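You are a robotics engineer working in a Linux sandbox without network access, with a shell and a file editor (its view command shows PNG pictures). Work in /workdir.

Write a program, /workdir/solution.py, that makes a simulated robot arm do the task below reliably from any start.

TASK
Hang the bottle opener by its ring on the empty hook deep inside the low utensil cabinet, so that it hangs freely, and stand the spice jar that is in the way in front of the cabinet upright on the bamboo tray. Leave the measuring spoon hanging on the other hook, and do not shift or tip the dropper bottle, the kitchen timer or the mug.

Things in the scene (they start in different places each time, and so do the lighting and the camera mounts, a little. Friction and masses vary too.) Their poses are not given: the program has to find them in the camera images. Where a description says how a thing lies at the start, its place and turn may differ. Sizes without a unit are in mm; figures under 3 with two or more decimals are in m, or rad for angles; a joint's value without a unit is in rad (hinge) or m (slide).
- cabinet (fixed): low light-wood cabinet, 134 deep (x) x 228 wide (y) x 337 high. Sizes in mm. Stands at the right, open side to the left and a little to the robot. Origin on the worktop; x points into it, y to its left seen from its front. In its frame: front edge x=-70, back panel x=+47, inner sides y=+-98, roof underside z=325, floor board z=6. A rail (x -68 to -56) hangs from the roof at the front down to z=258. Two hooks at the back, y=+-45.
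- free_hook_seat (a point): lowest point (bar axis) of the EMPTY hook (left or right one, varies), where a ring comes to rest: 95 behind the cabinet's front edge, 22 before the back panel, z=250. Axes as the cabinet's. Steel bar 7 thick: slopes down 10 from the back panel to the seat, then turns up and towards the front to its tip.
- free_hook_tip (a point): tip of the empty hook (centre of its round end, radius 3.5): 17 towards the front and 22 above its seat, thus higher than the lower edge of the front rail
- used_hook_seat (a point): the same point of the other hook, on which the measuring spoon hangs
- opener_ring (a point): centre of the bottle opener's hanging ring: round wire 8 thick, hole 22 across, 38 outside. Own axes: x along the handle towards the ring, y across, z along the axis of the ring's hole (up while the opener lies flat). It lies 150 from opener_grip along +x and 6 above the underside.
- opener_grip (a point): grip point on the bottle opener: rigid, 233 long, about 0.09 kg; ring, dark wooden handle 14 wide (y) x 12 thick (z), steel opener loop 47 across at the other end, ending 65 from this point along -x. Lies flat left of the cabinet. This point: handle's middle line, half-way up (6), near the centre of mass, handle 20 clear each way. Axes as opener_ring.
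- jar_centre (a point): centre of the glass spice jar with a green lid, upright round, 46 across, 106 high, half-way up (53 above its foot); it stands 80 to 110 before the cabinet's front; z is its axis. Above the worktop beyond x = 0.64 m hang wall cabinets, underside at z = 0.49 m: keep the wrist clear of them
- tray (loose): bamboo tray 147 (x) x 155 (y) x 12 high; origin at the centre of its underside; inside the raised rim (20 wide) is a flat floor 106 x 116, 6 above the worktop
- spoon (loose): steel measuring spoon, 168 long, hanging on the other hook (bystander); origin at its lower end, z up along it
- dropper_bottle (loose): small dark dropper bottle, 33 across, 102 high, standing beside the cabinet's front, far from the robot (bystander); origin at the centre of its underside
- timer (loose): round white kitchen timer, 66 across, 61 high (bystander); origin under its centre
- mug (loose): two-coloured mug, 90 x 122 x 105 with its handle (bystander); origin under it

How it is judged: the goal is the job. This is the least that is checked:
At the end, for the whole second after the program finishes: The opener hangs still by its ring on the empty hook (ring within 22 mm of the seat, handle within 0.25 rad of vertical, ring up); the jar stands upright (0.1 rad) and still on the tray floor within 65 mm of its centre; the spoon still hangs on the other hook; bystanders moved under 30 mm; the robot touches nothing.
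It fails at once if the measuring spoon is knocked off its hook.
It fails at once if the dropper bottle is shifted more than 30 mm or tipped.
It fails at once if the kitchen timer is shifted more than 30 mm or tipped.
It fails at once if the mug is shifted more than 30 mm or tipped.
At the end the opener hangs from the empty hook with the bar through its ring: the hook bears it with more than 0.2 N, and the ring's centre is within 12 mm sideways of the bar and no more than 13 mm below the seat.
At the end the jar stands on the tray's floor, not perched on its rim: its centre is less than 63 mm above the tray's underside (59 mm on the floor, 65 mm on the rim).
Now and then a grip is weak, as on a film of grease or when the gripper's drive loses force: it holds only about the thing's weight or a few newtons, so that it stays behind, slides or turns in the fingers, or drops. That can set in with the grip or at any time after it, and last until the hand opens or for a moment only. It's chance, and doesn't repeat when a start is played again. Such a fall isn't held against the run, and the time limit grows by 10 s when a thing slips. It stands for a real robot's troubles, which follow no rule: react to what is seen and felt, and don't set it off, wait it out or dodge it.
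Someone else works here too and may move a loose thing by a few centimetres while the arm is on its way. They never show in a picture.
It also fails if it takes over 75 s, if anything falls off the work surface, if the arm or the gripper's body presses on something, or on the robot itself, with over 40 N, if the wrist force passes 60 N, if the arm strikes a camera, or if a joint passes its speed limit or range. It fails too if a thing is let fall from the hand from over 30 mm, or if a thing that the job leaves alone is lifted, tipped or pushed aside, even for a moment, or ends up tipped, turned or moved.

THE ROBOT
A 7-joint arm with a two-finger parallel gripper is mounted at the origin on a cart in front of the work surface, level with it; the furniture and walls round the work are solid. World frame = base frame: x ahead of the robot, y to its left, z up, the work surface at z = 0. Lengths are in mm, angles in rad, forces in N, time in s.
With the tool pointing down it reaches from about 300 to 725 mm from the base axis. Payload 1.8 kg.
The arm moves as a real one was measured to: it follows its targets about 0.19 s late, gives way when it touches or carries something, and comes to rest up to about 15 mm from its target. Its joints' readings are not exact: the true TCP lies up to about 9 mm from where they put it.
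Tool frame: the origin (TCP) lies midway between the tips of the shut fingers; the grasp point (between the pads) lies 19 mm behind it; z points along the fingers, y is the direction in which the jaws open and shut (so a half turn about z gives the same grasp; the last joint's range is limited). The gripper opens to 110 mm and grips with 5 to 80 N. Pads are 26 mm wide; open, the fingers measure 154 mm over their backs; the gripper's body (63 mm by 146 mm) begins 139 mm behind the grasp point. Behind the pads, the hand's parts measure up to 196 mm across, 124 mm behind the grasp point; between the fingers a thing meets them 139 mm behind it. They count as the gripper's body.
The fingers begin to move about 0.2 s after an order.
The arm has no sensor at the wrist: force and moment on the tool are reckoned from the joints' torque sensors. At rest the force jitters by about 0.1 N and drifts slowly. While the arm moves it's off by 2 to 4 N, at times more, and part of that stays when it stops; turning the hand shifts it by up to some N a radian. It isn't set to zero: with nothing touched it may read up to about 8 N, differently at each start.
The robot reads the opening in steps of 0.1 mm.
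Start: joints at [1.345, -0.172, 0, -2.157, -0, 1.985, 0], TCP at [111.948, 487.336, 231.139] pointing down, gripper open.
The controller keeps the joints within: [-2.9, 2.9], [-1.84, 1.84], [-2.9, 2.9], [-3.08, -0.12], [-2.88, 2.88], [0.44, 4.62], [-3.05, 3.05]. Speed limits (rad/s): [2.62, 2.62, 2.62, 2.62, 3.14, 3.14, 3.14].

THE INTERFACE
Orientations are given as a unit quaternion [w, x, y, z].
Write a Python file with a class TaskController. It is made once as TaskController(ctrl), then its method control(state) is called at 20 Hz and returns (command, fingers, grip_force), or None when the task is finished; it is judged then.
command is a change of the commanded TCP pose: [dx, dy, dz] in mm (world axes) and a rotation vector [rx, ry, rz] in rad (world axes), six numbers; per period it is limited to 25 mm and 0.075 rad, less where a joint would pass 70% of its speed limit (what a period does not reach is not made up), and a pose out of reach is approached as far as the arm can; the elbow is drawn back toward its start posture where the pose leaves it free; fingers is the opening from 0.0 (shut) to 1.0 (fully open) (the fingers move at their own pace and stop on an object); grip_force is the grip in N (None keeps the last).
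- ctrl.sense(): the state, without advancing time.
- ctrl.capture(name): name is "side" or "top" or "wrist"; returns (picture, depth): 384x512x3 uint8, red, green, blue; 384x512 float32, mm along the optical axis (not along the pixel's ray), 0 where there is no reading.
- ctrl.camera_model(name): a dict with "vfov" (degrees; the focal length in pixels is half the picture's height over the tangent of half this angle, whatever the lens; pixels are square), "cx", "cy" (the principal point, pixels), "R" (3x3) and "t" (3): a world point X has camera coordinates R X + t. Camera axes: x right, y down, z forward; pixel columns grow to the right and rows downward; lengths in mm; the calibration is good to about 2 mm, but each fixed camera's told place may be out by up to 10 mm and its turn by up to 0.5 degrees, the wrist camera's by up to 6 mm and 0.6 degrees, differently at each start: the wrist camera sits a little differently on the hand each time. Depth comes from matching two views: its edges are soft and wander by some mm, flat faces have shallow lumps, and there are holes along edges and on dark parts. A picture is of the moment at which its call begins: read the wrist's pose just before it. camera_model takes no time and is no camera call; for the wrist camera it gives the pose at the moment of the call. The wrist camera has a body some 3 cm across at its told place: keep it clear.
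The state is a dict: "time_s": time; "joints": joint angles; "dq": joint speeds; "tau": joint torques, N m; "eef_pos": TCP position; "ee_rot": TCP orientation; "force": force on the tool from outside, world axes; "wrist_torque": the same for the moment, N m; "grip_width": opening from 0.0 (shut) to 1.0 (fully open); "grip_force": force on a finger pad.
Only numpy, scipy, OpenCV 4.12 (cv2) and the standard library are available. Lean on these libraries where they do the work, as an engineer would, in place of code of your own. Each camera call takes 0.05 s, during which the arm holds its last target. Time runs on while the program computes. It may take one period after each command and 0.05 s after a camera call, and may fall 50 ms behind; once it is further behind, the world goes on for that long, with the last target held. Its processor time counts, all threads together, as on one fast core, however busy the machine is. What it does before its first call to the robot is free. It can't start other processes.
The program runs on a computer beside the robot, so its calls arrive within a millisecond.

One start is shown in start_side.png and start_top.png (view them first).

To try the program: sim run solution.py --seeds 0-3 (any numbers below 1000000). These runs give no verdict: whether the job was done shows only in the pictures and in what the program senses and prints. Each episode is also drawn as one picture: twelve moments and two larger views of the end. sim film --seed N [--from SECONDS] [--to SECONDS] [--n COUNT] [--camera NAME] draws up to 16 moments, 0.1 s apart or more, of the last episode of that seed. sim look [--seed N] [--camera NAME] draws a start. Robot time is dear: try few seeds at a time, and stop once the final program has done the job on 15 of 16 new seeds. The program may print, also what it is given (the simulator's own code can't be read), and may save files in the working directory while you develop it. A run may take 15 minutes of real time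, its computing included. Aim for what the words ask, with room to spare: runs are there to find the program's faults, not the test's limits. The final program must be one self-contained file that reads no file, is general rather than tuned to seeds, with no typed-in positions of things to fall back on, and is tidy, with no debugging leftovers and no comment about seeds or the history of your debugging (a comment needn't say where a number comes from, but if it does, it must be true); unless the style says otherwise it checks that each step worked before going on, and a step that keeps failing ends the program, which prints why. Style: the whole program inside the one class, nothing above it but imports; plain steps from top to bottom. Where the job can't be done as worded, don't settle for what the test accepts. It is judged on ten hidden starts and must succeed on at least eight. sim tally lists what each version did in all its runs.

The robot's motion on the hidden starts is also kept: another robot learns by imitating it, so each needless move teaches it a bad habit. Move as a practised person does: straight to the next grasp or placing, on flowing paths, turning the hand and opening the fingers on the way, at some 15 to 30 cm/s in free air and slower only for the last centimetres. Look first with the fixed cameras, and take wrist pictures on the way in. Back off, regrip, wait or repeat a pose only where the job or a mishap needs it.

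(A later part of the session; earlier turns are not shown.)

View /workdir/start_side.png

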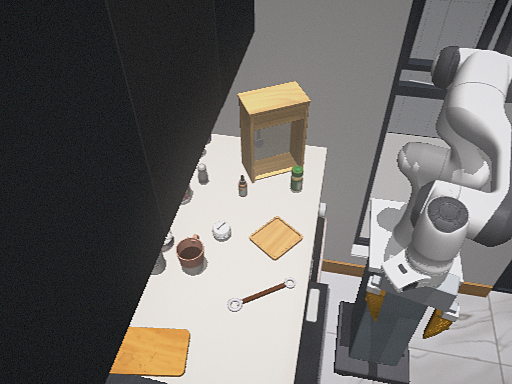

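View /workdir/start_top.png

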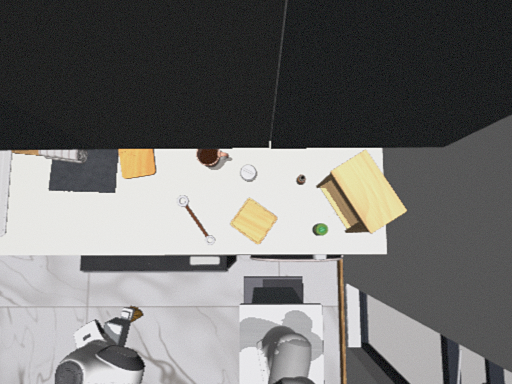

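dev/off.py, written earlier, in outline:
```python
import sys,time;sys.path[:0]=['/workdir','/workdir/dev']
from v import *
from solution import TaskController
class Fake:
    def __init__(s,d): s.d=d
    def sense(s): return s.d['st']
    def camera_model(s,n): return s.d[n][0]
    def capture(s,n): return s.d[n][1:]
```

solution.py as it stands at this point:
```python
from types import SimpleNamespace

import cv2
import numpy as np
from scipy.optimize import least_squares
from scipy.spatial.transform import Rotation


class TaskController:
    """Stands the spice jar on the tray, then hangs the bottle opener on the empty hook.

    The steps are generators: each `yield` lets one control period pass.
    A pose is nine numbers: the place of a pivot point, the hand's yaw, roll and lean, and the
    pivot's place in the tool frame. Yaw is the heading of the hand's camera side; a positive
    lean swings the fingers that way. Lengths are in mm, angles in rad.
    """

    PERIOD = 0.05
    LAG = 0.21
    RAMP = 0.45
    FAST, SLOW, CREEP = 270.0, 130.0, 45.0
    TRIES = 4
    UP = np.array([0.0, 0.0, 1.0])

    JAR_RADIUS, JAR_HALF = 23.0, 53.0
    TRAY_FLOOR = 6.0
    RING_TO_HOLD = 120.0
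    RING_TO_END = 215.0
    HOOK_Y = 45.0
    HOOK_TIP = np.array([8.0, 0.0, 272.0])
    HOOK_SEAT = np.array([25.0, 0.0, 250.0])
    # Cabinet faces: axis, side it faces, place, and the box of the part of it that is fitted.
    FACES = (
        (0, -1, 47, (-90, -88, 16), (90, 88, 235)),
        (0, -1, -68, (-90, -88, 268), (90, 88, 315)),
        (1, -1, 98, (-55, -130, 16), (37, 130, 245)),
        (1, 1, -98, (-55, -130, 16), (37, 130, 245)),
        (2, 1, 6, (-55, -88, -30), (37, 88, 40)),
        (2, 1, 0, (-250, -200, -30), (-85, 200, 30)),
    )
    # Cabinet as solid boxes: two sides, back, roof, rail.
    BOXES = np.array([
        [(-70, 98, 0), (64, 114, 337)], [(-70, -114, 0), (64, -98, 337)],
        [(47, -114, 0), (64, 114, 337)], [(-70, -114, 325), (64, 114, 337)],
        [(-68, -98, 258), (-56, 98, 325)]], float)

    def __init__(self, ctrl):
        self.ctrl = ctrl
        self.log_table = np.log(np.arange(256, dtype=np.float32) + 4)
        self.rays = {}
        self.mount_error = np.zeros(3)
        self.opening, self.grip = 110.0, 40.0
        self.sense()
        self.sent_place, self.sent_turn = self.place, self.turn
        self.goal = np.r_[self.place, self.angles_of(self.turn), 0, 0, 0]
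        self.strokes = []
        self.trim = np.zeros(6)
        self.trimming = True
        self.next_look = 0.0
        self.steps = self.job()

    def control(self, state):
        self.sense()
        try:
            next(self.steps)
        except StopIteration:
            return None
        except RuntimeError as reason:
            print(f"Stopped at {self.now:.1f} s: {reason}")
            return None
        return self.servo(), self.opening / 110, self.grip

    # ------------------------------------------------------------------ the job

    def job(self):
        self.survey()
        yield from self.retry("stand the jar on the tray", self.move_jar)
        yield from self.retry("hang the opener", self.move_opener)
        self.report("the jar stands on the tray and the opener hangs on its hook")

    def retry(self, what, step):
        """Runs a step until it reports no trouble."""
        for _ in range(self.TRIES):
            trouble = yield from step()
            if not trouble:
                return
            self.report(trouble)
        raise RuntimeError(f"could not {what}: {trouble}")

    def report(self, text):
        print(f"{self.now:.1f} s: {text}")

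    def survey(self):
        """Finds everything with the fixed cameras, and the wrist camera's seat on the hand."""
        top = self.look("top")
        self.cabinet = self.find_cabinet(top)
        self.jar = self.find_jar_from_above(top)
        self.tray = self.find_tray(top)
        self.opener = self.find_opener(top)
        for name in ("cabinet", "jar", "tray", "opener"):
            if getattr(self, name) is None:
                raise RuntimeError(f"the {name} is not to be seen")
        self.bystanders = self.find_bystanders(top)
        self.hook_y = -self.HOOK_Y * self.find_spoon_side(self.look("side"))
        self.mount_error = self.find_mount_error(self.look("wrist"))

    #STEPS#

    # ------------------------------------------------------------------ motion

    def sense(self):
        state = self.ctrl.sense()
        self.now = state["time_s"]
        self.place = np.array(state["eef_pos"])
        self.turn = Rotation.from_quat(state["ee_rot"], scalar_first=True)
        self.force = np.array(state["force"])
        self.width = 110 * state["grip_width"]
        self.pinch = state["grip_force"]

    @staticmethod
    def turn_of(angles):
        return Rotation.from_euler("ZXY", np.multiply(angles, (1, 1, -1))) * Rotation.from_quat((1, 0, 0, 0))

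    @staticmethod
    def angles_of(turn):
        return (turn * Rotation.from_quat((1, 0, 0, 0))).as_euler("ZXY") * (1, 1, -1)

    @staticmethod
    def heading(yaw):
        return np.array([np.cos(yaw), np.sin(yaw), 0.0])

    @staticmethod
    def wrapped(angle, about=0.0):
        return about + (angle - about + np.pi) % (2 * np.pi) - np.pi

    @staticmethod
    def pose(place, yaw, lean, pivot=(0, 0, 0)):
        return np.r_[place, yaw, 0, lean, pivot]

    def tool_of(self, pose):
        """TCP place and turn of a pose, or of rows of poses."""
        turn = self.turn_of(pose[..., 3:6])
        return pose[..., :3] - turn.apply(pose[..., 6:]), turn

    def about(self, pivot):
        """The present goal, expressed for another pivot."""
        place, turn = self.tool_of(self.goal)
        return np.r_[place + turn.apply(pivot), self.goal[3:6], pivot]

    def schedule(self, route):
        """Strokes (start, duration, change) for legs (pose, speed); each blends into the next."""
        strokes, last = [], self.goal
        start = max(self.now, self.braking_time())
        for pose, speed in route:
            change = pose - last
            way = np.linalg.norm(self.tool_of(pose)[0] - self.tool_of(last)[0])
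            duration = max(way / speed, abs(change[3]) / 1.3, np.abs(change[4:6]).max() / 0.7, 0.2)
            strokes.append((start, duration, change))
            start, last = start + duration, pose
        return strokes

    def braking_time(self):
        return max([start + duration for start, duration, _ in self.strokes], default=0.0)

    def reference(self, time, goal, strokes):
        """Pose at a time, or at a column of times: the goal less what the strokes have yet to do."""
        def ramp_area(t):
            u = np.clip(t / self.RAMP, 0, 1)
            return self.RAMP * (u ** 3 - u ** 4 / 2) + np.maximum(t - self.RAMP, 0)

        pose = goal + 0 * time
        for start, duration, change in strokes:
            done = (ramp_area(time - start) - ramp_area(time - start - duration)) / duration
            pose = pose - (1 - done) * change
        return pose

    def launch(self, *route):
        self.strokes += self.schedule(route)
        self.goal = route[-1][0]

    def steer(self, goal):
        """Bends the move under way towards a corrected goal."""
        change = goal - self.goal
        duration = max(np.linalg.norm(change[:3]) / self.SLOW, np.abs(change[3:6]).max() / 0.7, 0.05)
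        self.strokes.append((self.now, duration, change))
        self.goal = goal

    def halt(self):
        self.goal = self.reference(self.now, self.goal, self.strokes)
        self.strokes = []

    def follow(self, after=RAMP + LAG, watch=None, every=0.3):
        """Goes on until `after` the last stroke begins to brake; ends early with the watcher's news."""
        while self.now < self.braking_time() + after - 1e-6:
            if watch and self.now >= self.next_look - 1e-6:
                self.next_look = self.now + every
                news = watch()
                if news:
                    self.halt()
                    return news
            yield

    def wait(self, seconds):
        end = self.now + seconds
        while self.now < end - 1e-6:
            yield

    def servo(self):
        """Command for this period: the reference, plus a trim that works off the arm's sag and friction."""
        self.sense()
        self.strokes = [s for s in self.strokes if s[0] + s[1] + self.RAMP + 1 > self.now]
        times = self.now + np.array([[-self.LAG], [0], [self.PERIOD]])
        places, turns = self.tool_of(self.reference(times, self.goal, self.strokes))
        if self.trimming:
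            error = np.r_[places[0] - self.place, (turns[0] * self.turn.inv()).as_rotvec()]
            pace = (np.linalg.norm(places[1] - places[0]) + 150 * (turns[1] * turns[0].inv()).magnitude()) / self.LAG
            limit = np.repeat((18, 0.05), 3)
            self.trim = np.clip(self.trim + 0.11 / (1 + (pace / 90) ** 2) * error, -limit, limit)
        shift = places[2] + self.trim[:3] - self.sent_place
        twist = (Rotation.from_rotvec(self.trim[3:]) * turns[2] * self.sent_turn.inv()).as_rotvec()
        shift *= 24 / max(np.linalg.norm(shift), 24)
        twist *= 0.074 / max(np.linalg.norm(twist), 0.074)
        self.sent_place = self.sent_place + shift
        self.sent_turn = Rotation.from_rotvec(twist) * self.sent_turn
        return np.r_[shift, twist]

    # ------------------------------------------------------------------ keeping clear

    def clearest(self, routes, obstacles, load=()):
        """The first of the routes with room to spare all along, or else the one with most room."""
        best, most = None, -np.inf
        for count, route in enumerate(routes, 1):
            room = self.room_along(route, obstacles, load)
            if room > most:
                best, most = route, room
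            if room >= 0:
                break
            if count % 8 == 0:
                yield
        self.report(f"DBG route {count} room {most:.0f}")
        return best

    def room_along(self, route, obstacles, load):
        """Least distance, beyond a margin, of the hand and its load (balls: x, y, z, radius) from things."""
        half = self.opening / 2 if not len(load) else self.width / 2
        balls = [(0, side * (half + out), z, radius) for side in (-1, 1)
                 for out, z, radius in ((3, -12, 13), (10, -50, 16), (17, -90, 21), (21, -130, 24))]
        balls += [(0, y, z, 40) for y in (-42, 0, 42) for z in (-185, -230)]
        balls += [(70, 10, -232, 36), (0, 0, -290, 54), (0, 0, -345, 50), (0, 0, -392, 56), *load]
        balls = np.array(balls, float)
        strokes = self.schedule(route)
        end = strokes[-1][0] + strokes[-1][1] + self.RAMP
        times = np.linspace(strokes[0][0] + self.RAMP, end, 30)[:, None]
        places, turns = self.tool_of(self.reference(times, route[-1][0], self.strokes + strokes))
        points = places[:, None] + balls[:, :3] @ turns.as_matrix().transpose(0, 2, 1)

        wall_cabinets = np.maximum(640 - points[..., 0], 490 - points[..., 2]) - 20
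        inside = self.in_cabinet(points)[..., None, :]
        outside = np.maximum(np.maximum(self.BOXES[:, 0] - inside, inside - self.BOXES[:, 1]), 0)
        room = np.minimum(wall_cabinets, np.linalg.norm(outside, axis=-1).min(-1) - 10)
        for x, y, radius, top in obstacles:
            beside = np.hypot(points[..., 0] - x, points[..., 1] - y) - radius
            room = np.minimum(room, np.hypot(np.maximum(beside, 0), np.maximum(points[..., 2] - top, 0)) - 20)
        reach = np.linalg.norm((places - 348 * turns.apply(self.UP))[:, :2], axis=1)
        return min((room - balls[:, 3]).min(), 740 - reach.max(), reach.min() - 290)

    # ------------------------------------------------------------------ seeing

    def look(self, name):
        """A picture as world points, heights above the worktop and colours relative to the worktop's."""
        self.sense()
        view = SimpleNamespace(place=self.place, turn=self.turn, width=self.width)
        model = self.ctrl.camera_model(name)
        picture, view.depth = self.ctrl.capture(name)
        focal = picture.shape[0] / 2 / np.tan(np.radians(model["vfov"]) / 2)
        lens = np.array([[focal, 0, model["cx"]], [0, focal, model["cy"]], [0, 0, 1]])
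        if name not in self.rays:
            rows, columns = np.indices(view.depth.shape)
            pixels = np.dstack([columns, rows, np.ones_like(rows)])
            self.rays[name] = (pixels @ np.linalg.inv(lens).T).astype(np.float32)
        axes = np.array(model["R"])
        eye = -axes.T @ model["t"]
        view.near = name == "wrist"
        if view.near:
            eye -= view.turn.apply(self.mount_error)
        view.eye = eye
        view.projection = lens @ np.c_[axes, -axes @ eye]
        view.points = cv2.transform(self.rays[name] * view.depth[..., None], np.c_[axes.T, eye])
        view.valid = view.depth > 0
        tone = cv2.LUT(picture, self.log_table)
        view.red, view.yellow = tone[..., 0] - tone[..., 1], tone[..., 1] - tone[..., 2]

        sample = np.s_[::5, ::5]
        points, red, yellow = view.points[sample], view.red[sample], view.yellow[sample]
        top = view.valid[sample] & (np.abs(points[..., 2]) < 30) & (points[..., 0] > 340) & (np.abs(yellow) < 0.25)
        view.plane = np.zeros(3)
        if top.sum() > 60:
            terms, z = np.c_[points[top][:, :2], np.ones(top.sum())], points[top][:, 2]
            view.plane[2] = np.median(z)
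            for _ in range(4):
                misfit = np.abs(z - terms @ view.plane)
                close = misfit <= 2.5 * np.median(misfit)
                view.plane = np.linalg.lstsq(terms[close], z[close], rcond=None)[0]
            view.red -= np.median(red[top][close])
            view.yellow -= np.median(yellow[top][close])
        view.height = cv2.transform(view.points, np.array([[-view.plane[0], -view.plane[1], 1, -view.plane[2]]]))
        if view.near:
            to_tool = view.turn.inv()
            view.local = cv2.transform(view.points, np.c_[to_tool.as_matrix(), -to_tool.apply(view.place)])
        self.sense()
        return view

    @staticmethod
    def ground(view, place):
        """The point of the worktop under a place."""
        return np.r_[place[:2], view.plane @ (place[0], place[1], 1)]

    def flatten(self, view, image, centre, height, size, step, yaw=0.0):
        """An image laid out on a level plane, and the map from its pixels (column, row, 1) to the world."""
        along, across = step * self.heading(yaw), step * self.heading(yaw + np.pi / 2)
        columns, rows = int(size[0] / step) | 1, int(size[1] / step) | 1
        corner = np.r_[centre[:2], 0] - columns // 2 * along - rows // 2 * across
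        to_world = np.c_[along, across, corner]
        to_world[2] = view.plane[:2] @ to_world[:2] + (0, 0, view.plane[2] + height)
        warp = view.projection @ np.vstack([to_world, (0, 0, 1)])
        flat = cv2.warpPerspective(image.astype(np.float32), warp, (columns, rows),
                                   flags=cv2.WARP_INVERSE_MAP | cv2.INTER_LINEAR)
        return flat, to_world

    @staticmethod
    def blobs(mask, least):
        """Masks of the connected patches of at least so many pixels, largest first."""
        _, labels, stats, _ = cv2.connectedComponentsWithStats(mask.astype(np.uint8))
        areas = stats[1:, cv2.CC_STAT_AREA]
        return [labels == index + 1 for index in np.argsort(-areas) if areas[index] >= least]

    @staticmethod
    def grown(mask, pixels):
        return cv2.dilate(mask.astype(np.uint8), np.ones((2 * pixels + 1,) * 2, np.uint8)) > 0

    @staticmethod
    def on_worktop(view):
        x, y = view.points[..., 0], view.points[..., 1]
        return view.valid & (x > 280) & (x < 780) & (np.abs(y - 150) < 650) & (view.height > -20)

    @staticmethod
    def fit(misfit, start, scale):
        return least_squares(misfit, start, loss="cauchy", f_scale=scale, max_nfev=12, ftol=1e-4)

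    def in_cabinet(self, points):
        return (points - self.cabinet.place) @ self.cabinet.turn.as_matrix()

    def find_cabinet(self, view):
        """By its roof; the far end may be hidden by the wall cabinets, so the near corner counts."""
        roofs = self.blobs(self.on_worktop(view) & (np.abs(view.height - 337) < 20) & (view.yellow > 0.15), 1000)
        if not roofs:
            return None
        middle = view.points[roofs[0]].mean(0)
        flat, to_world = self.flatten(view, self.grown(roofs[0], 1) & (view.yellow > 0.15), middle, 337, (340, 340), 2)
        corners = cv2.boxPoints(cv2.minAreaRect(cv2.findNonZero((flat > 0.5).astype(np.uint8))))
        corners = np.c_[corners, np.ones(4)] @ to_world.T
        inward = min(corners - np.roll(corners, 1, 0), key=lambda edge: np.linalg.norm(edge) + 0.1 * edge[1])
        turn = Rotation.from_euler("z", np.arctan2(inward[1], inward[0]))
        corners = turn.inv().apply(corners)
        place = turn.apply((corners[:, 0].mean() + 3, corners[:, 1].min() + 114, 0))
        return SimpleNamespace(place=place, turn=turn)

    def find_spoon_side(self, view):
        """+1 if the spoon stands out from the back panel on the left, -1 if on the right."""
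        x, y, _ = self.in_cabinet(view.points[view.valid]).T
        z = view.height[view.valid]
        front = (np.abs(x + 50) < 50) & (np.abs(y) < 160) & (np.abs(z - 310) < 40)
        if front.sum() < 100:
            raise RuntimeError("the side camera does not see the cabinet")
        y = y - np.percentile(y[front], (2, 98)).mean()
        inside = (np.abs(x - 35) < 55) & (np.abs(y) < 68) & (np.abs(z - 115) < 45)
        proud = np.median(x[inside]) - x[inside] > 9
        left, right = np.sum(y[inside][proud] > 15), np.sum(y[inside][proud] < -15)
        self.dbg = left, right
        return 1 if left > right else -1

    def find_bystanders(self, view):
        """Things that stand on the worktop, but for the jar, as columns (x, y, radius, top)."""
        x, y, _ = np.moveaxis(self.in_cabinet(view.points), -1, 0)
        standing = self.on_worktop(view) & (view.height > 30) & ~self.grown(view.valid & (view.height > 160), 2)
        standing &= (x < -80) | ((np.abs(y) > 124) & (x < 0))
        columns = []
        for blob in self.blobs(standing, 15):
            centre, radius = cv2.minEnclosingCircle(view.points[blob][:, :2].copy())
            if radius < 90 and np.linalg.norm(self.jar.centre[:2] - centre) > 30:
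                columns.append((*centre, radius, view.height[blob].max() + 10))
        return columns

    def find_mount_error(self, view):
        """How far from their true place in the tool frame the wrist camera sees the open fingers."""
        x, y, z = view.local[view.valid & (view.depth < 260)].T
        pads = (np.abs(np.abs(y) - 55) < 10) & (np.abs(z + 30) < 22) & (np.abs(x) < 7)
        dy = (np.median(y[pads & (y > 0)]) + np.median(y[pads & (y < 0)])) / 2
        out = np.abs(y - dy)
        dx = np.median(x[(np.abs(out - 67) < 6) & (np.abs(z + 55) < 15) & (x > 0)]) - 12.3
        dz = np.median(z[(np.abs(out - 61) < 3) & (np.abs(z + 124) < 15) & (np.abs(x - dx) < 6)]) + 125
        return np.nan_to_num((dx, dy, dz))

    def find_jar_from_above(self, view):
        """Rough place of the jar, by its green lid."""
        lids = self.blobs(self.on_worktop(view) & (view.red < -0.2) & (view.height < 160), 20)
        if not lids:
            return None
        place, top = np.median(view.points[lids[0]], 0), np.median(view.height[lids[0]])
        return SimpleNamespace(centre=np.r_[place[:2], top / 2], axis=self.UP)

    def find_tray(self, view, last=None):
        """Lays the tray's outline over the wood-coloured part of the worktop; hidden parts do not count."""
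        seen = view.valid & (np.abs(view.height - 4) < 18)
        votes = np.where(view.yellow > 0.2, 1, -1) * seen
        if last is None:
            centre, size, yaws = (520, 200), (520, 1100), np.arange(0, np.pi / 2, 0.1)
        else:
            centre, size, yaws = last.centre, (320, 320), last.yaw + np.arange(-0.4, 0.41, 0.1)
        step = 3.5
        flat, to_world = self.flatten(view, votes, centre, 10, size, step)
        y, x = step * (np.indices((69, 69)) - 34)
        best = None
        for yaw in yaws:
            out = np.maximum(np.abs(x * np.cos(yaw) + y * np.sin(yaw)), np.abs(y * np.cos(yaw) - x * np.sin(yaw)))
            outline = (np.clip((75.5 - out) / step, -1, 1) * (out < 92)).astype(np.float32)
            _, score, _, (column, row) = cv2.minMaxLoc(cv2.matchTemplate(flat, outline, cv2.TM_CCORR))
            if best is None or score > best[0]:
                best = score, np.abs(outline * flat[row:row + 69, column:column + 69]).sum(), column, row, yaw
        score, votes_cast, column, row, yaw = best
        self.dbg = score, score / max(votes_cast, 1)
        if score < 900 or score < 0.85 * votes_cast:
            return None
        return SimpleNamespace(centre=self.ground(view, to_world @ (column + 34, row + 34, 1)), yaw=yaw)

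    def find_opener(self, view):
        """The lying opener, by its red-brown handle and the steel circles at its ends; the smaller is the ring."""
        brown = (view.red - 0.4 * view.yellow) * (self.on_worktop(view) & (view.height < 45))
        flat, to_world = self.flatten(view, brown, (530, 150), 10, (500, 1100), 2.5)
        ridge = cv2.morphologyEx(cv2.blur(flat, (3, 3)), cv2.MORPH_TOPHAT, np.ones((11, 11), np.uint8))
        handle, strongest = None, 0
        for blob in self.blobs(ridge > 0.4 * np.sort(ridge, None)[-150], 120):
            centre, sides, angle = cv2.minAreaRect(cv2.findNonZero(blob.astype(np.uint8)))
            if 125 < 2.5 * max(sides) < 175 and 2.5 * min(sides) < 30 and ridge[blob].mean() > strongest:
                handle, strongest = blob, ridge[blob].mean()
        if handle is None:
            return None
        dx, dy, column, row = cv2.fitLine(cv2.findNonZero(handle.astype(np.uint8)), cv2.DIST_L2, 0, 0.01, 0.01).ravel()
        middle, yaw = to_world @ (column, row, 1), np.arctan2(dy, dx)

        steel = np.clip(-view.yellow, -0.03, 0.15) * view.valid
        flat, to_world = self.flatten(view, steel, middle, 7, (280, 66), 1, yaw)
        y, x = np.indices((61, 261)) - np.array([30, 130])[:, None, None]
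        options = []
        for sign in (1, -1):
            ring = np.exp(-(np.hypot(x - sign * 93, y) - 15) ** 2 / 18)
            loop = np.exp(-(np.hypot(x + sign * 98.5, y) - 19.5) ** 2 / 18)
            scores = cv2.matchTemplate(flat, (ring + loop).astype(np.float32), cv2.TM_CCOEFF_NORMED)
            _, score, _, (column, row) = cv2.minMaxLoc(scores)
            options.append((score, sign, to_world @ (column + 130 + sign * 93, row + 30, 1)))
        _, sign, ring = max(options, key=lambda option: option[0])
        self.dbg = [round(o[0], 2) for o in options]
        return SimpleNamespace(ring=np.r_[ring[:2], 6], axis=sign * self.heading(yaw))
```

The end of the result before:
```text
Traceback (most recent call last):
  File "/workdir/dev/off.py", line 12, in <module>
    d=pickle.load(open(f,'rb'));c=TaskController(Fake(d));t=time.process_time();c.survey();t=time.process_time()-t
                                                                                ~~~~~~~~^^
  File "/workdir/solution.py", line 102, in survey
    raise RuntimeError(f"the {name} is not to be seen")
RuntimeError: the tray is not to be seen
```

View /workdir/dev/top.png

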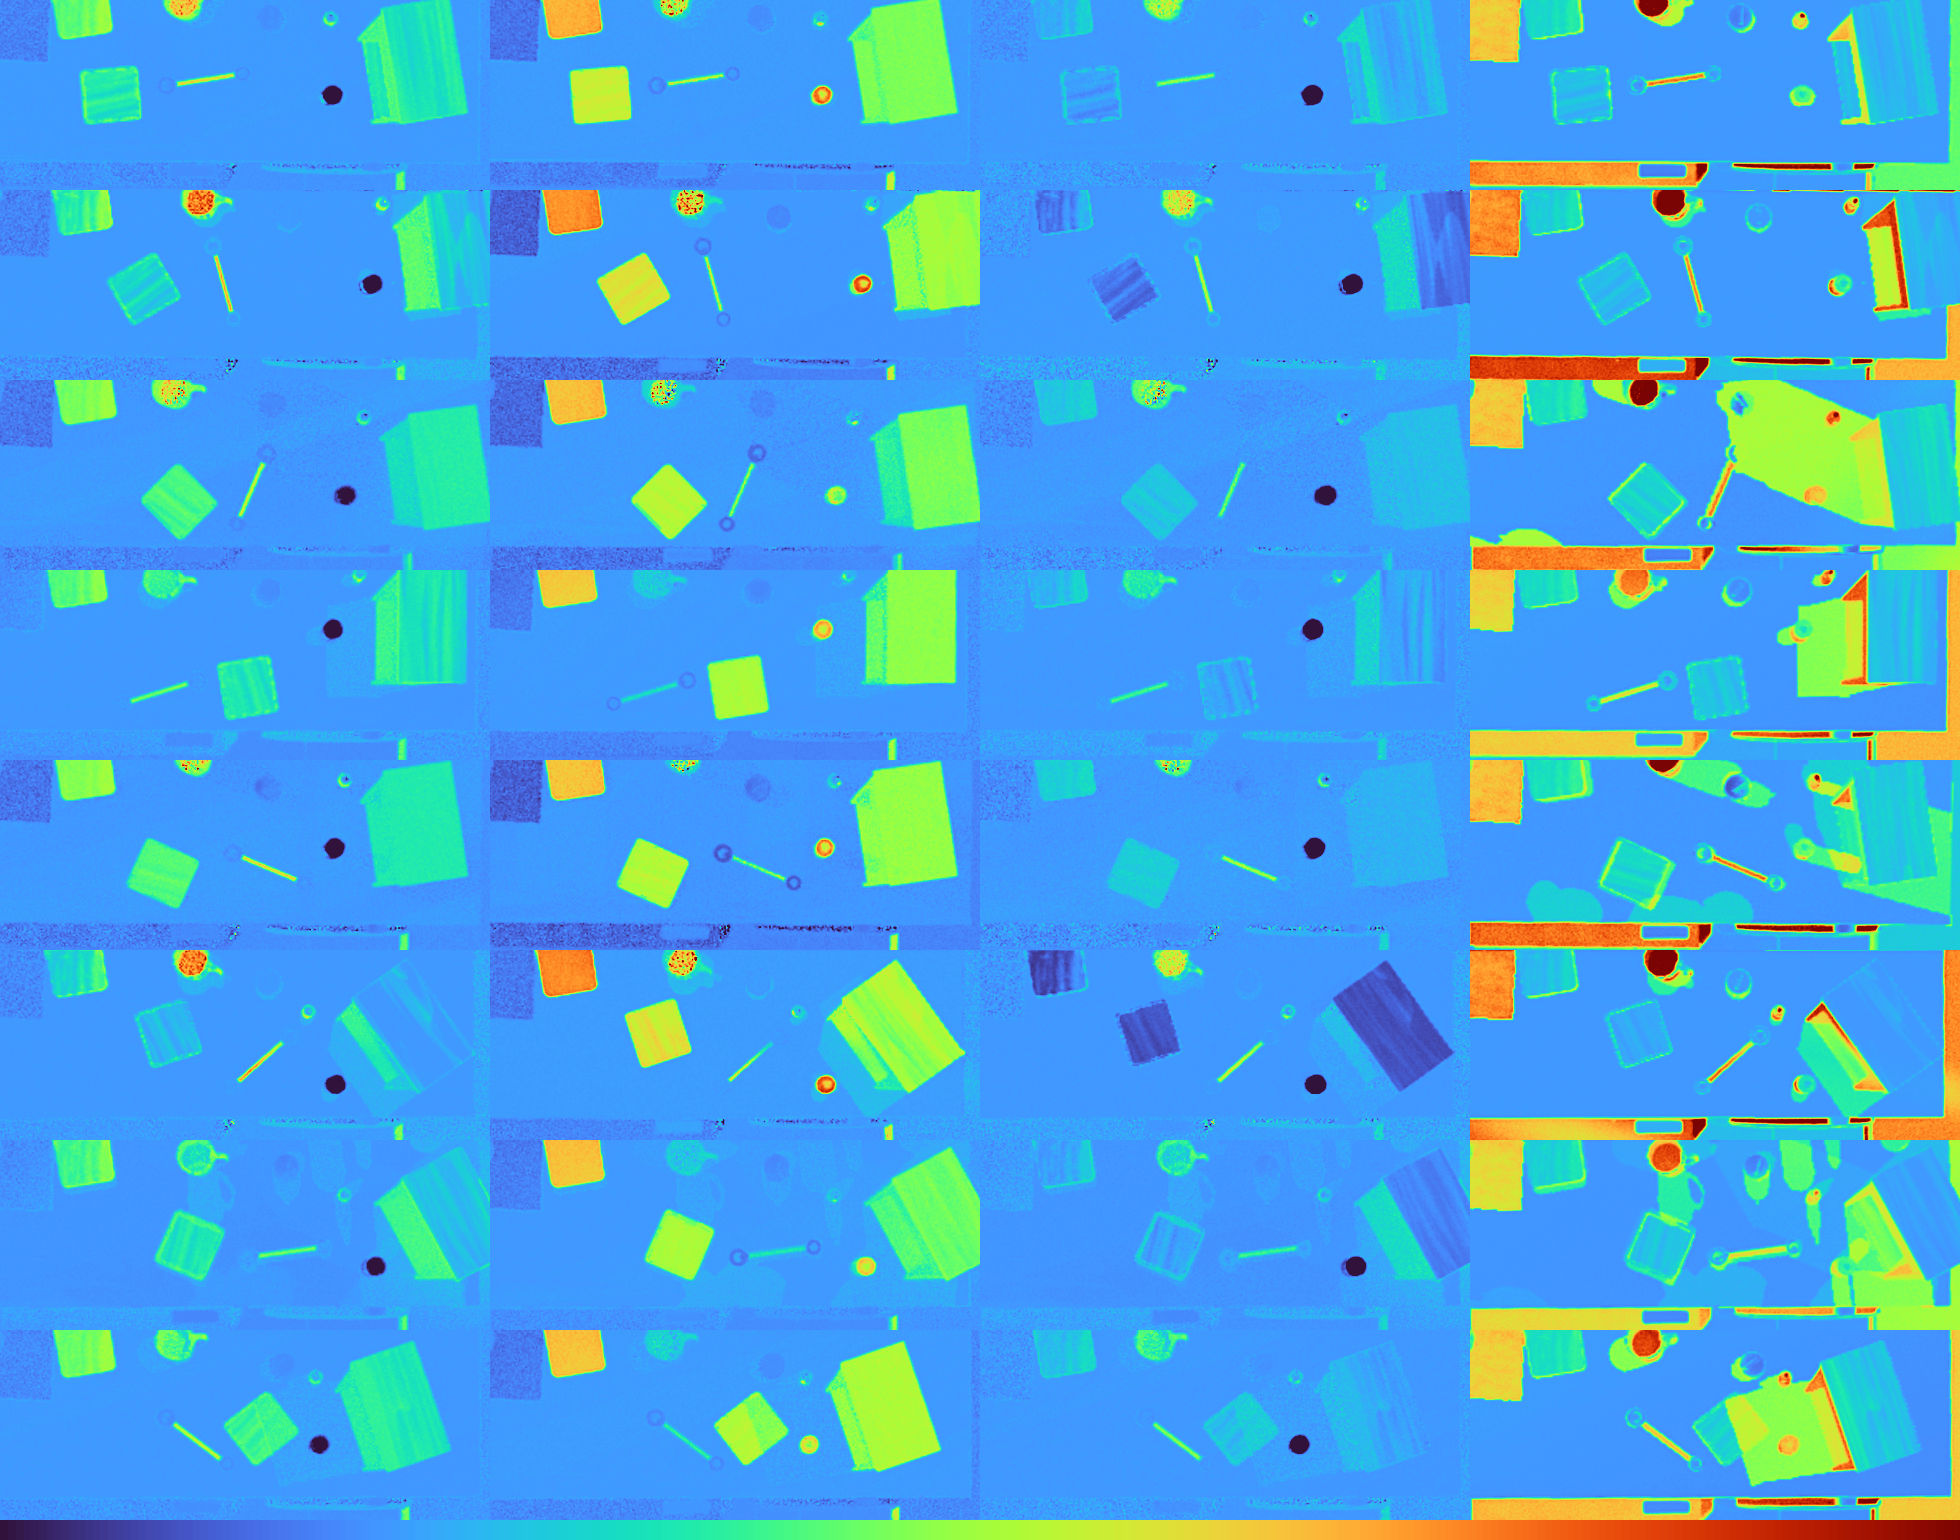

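```bash
cd /workdir; cat > dev/p9.py <<'E'
import sys;sys.path.insert(0,'dev')
from off import *
for f in sorted(glob.glob('data/g*.pkl'))[:3]:
  d=pickle.load(open(f,'rb'));c=TaskController(Fake(d));v=c.look('top');print(v.plane,v.height.shape,c.find_tray(v),c.dbg,np.percentile(v.yellow,[5,50,95]))
  print(np.abs(v.points-cloud(d['top'][0],d['top'][2])).max(),v.height[200,250])
E
python3 dev/p9.py
```

```text
[0.002 0.002 4.051] (384, 512) None (2141.871337890625, np.float32(0.83979017)) [-0.102 -0.011  0.068]
0.00019962629858127912 0.807816
[0.008 0.004 0.995] (384, 512) None (2093.626708984375, np.float32(0.8467737)) [-0.156 -0.008  0.127]
0.0002010083135246532 5.870349
[ 0.004  0.007 -4.284] (384, 512) None (2059.21630859375, np.float32(0.8377774)) [-0.117 -0.009  0.099]
0.00023290500075745513 7.1870623
```

```bash
cd /workdir; sed -i 's/score < 0.85 \* votes_cast/score < 0.7 * votes_cast/' solution.py; OMP_NUM_THREADS=1 python3 dev/off.py
```

View /workdir/dev/top.png

```text
0 0.21 [ 560. -190.    0.] -80.0 jar [-160.  -27.   51.] tray [-689.   72.] [2141.87    0.84] [116   1] [0.71, 0.46] [-2.9  3.8 -1.2] [[-447, 262, 62, 129], [-270, 188, 30, 70], [-121, 161, 19, 99]]
1 0.18 [ 543. -252.    0.] -80.0 jar [-155.  -19.   50.] tray [-563.   29.] [2093.63    0.85] [92  5] [0.45, 0.64] [-3.5  3.2  1.1] [[-530, 295, 67, 138], [-299, 206, 28, 70], [-106, 166, 20, 95]]
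2 0.20 [ 520. -222.    0.] -65.0 jar [-161.  -30.   52.] tray [-302.   94.] [2059.22    0.84] [107   1] [0.53, 0.33] [-2.1 -1.8 -0.2] [[-397, 410, 66, 127], [-214, 283, 29, 68], [-116, 160, 19, 107]]
3 0.15 [ 528. -286.    0.] -69.0 jar [-156.   -0.   52.] tray [-354.   31.] [1951.43    0.81] [82  8] [0.77, 0.52] [ 0.3  2.2 -2. ] [[-507, 402, 60, 107], [-289, 290, 28, 68], [-81, 150, 19, 95]]
4 0.15 [ 554. -232.    0.] -61.0 jar [-166.   12.   52.] tray [-637.  313.] [2055.19    0.84] [14 76] [0.47, 0.64] [-0.4  4.  -3.5] [[-385, 400, 68, 104], [-236, 276, 31, 68], [-123, 150, 16, 99]]
5 0.19 [ 565. -273.    0.] -83.0 jar [-146.  -37.   52.] tray [-696.   24.] [2105.11    0.85] [107   2] [0.54, 0.72] [1.6 2.  5.3] [[-512, 213, 69, 124], [-314, 153, 31, 67], [-84, 157, 18, 97]]
6 0.22 [ 550. -131.    0.] -90.0 jar [-162.   -3.   52.] tray [-279.  -40.] [2126.99    0.86] [  0 112] [0.5, 0.71] [4.9 3.5 3. ] [[-426, 160, 58, 106], [-195, 112, 34, 68], [-120, 168, 20, 101]]
7 0.24 [ 506. -152.    0.] -99.0 jar [-154.   -6.   49.] tray [-625. -166.] [2005.34    0.81] [93 13] [0.44, 0.31] [ 0.1  1.1 -1. ] [[-520, 120, 64, 107], [-266, 118, 31, 70], [-125, 162, 19, 93]]
8 0.24 [ 504. -128.    0.] -55.0 jar [-158.    7.   51.] tray [-448.  233.] [2103.79    0.82] [22 48] [0.55, 0.73] [-4.4  4.2  3.2] [[-242, 442, 66, 124], [-99, 291, 31, 66], [-126, 155, 22, 100]]
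9 0.23 [ 560. -195.    0.] -78.0 jar [-154.  -36.   51.] tray [-620.   43.] [2070.83    0.84] [103   0] [0.74, 0.53] [-3.  -1.8  3.6] [[-420, 231, 67, 105], [-237, 169, 30, 70], [-93, 154, 16, 96]]
10 0.21 [ 503. -265.    0.] -65.0 jar [-157.   -2.   49.] tray [-604.  285.] [2091.41    0.85] [21 90] [0.51, 0.7] [-1.4  0.3 -0.3] [[-461, 449, 66, 141], [-210, 281, 30, 73], [-118, 156, 18, 97]]
11 0.25 [ 528. -240.    0.] -79.0 jar [-154.  -24.   51.] tray [-705.   55.] [1993.95    0.81] [ 0 85] [0.41, 0.63] [ 0.6  5.1 -1. ] [[-468, 314, 68, 111], [-282, 244, 32, 69], [-84, 169, 19, 96]]
12 0.22 [ 483. -192.    0.] -99.0 jar [-150.  -29.   53.] tray [-703. -151.] [2040.21    0.83] [60 16] [0.48, 0.33] [ 1.9  1.4 -3.1] [[-506, 178, 61, 141], [-269, 106, 30, 67], [-87, 170, 18, 99]]
13 0.21 [ 531. -176.    0.] -83.0 jar [-173.    9.   50.] tray [-672.   29.] [2043.01    0.83] [112   0] [0.35, 0.26] [ 0.4  5.4 -1.7] [[-429, 236, 65, 124], [-302, 198, 32, 71], [-92, 168, 19, 101]]
14 0.22 [ 532. -191.    0.] -67.0 jar [-169.  -12.   52.] tray [-594.  211.] [2085.71    0.84] [12 73] [0.08, 0.05] [ 0.7 -3.4 -3.2] [[-362, 359, 56, 138], [-225, 207, 29, 69], [-87, 156, 21, 98]]
15 0.23 [ 554. -217.    0.] -71.0 jar [-156.   19.   52.] tray [-333.   45.] [2108.43    0.83] [ 0 87] [0.76, 0.54] [-2.8  3.3  0.5] [[-481, 315, 66, 105], [-260, 229, 31, 72], [-84, 156, 17, 98]]
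16 0.21 [ 511. -280.    0.] -77.0 jar [-157.  -45.   51.] tray [-587.  151.] [2004.32    0.81] [  0 112] [0.77, 0.52] [ 3.7  1.5 -3.4] [[-528, 323, 62, 144], [-379, 237, 30, 66], [-109, 157, 21, 97]]
17 0.23 [ 520. -269.    0.] -80.0 jar [-156.   -7.   51.] tray [-579.  123.] [2126.81    0.84] [ 0 89] [0.68, 0.44] [-3.4  3.2 -3.2] [[-537, 296, 68, 122], [-331, 251, 29, 65], [-104, 164, 23, 103]]
18 0.21 [ 534. -258.    0.] -63.0 jar [-170.  -18.   51.] tray [-501.  257.] [2129.56    0.84] [129   3] [0.32, 0.19] [-3.2  1.3 -2.2] [[-399, 397, 66, 138], [-243, 286, 33, 68], [-122, 155, 18, 97]]
19 0.21 [ 507. -105.    0.] -70.0 jar [-162.   -4.   52.] tray [-286.   54.] [2047.83    0.82] [  0 122] [0.29, 0.44] [-0.8 -1.   0.7] [[-350, 387, 68, 143], [-110, 252, 27, 69], [-127, 162, 20, 98]]
20 0.23 [ 510. -237.    0.] -82.0 jar [-173.  -24.   51.] tray [-566.   22.] [1957.78    0.81] [ 2 70] [0.58, 0.8] [ 0.4  2.2 -1.9] [[-526, 284, 66, 124], [-305, 221, 29, 71], [-97, 154, 19, 102]]
21 0.20 [ 571. -209.    0.] -90.0 jar [-170.   18.   51.] tray [-367. -114.] [2033.05    0.81] [ 0 74] [0.46, 0.68] [ 2.3  2.8 -0.7] [[-556, 152, 69, 144], [-318, 119, 28, 68], [-101, 158, 19, 97]]
22 0.21 [ 528. -231.    0.] -68.0 jar [-170.  -19.   50.] tray [-365.  124.] [2080.11    0.84] [ 6 72] [0.67, 0.43] [-1.4  3.1  2.6] [[-392, 347, 68, 130], [-266, 283, 33, 76], [-120, 154, 19, 99]]
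23 0.22 [ 550. -198.    0.] -82.0 jar [-158.   -8.   49.] tray [-575.   -4.] [2083.96    0.84] [97  1] [0.59, 0.85] [-1.7  2.9 -3.9] [[-455, 258, 48, 121], [-285, 164, 32, 70], [-98, 160, 20, 101]]
24 0.23 [ 529. -172.    0.] -54.0 jar [-168.  -19.   50.] tray [-423.  325.] [2108.06    0.85] [53  6] [0.19, 0.22] [ 5.3 -2.5  2.6] [[-259, 416, 67, 123], [-146, 276, 33, 71], [-112, 160, 22, 101]]
25 0.24 [ 515. -155.    0.] -59.0 jar [-149.  -22.   50.] tray [-366.  175.] [2056.79    0.83] [20 64] [0.71, 0.51] [-4.6  0.8 -0.6] [[-282, 387, 59, 119], [-175, 287, 31, 73], [-85, 160, 20, 101]]
26 0.21 [ 527. -256.    0.] -61.0 jar [-147.  -27.   51.] tray [-514.  238.] [2067.7     0.83] [110   3] [0.75, 0.54] [-2.1 -1.9  0.1] [[-371, 416, 67, 142], [-207, 287, 28, 71], [-119, 157, 19, 99]]
27 0.24 [ 567. -264.    0.] -60.0 jar [-167.    9.   50.] tray [-646.  248.] [2023.93    0.83] [74  1] [0.44, 0.62] [1.  6.4 2.8] [[-425, 403, 70, 150], [-318, 287, 29, 71], [-82, 144, 20, 104]]
28 0.22 [ 470. -270.    0.] -95.0 jar [-164.  -42.   52.] tray [-567.  -89.] [2059.43    0.84] [90  6] [0.53, 0.76] [-3.4  2.5 -1.4] [[-538, 209, 63, 129], [-400, 141, 30, 72], [-115, 156, 24, 97]]
29 0.21 [ 559. -143.    0.] -88.0 jar [-159.   -3.   50.] tray [-365.  -95.] [1989.08    0.82] [78  0] [0.68, 0.47] [ 3.4 -0.2  3.1] [[-473, 186, 66, 107], [-257, 106, 30, 70], [-117, 155, 18, 100]]
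30 0.20 [ 521. -151.    0.] -71.0 jar [-153.  -13.   53.] tray [-270.   77.] [2049.78    0.83] [ 5 93] [0.47, 0.65] [-2.9  1.9  3.8] [[-384, 343, 68, 135], [-167, 205, 31, 73], [-100, 151, 18, 98]]
31 0.23 [ 523. -281.    0.] -66.0 jar [-168.  -39.   52.] tray [-573.  265.] [2119.67    0.85] [125   0] [0.41, 0.62] [ 3.5  7.1 -0.1] [[-450, 435, 69, 128], [-295, 286, 32, 70], [-104, 162, 17, 97]]
```

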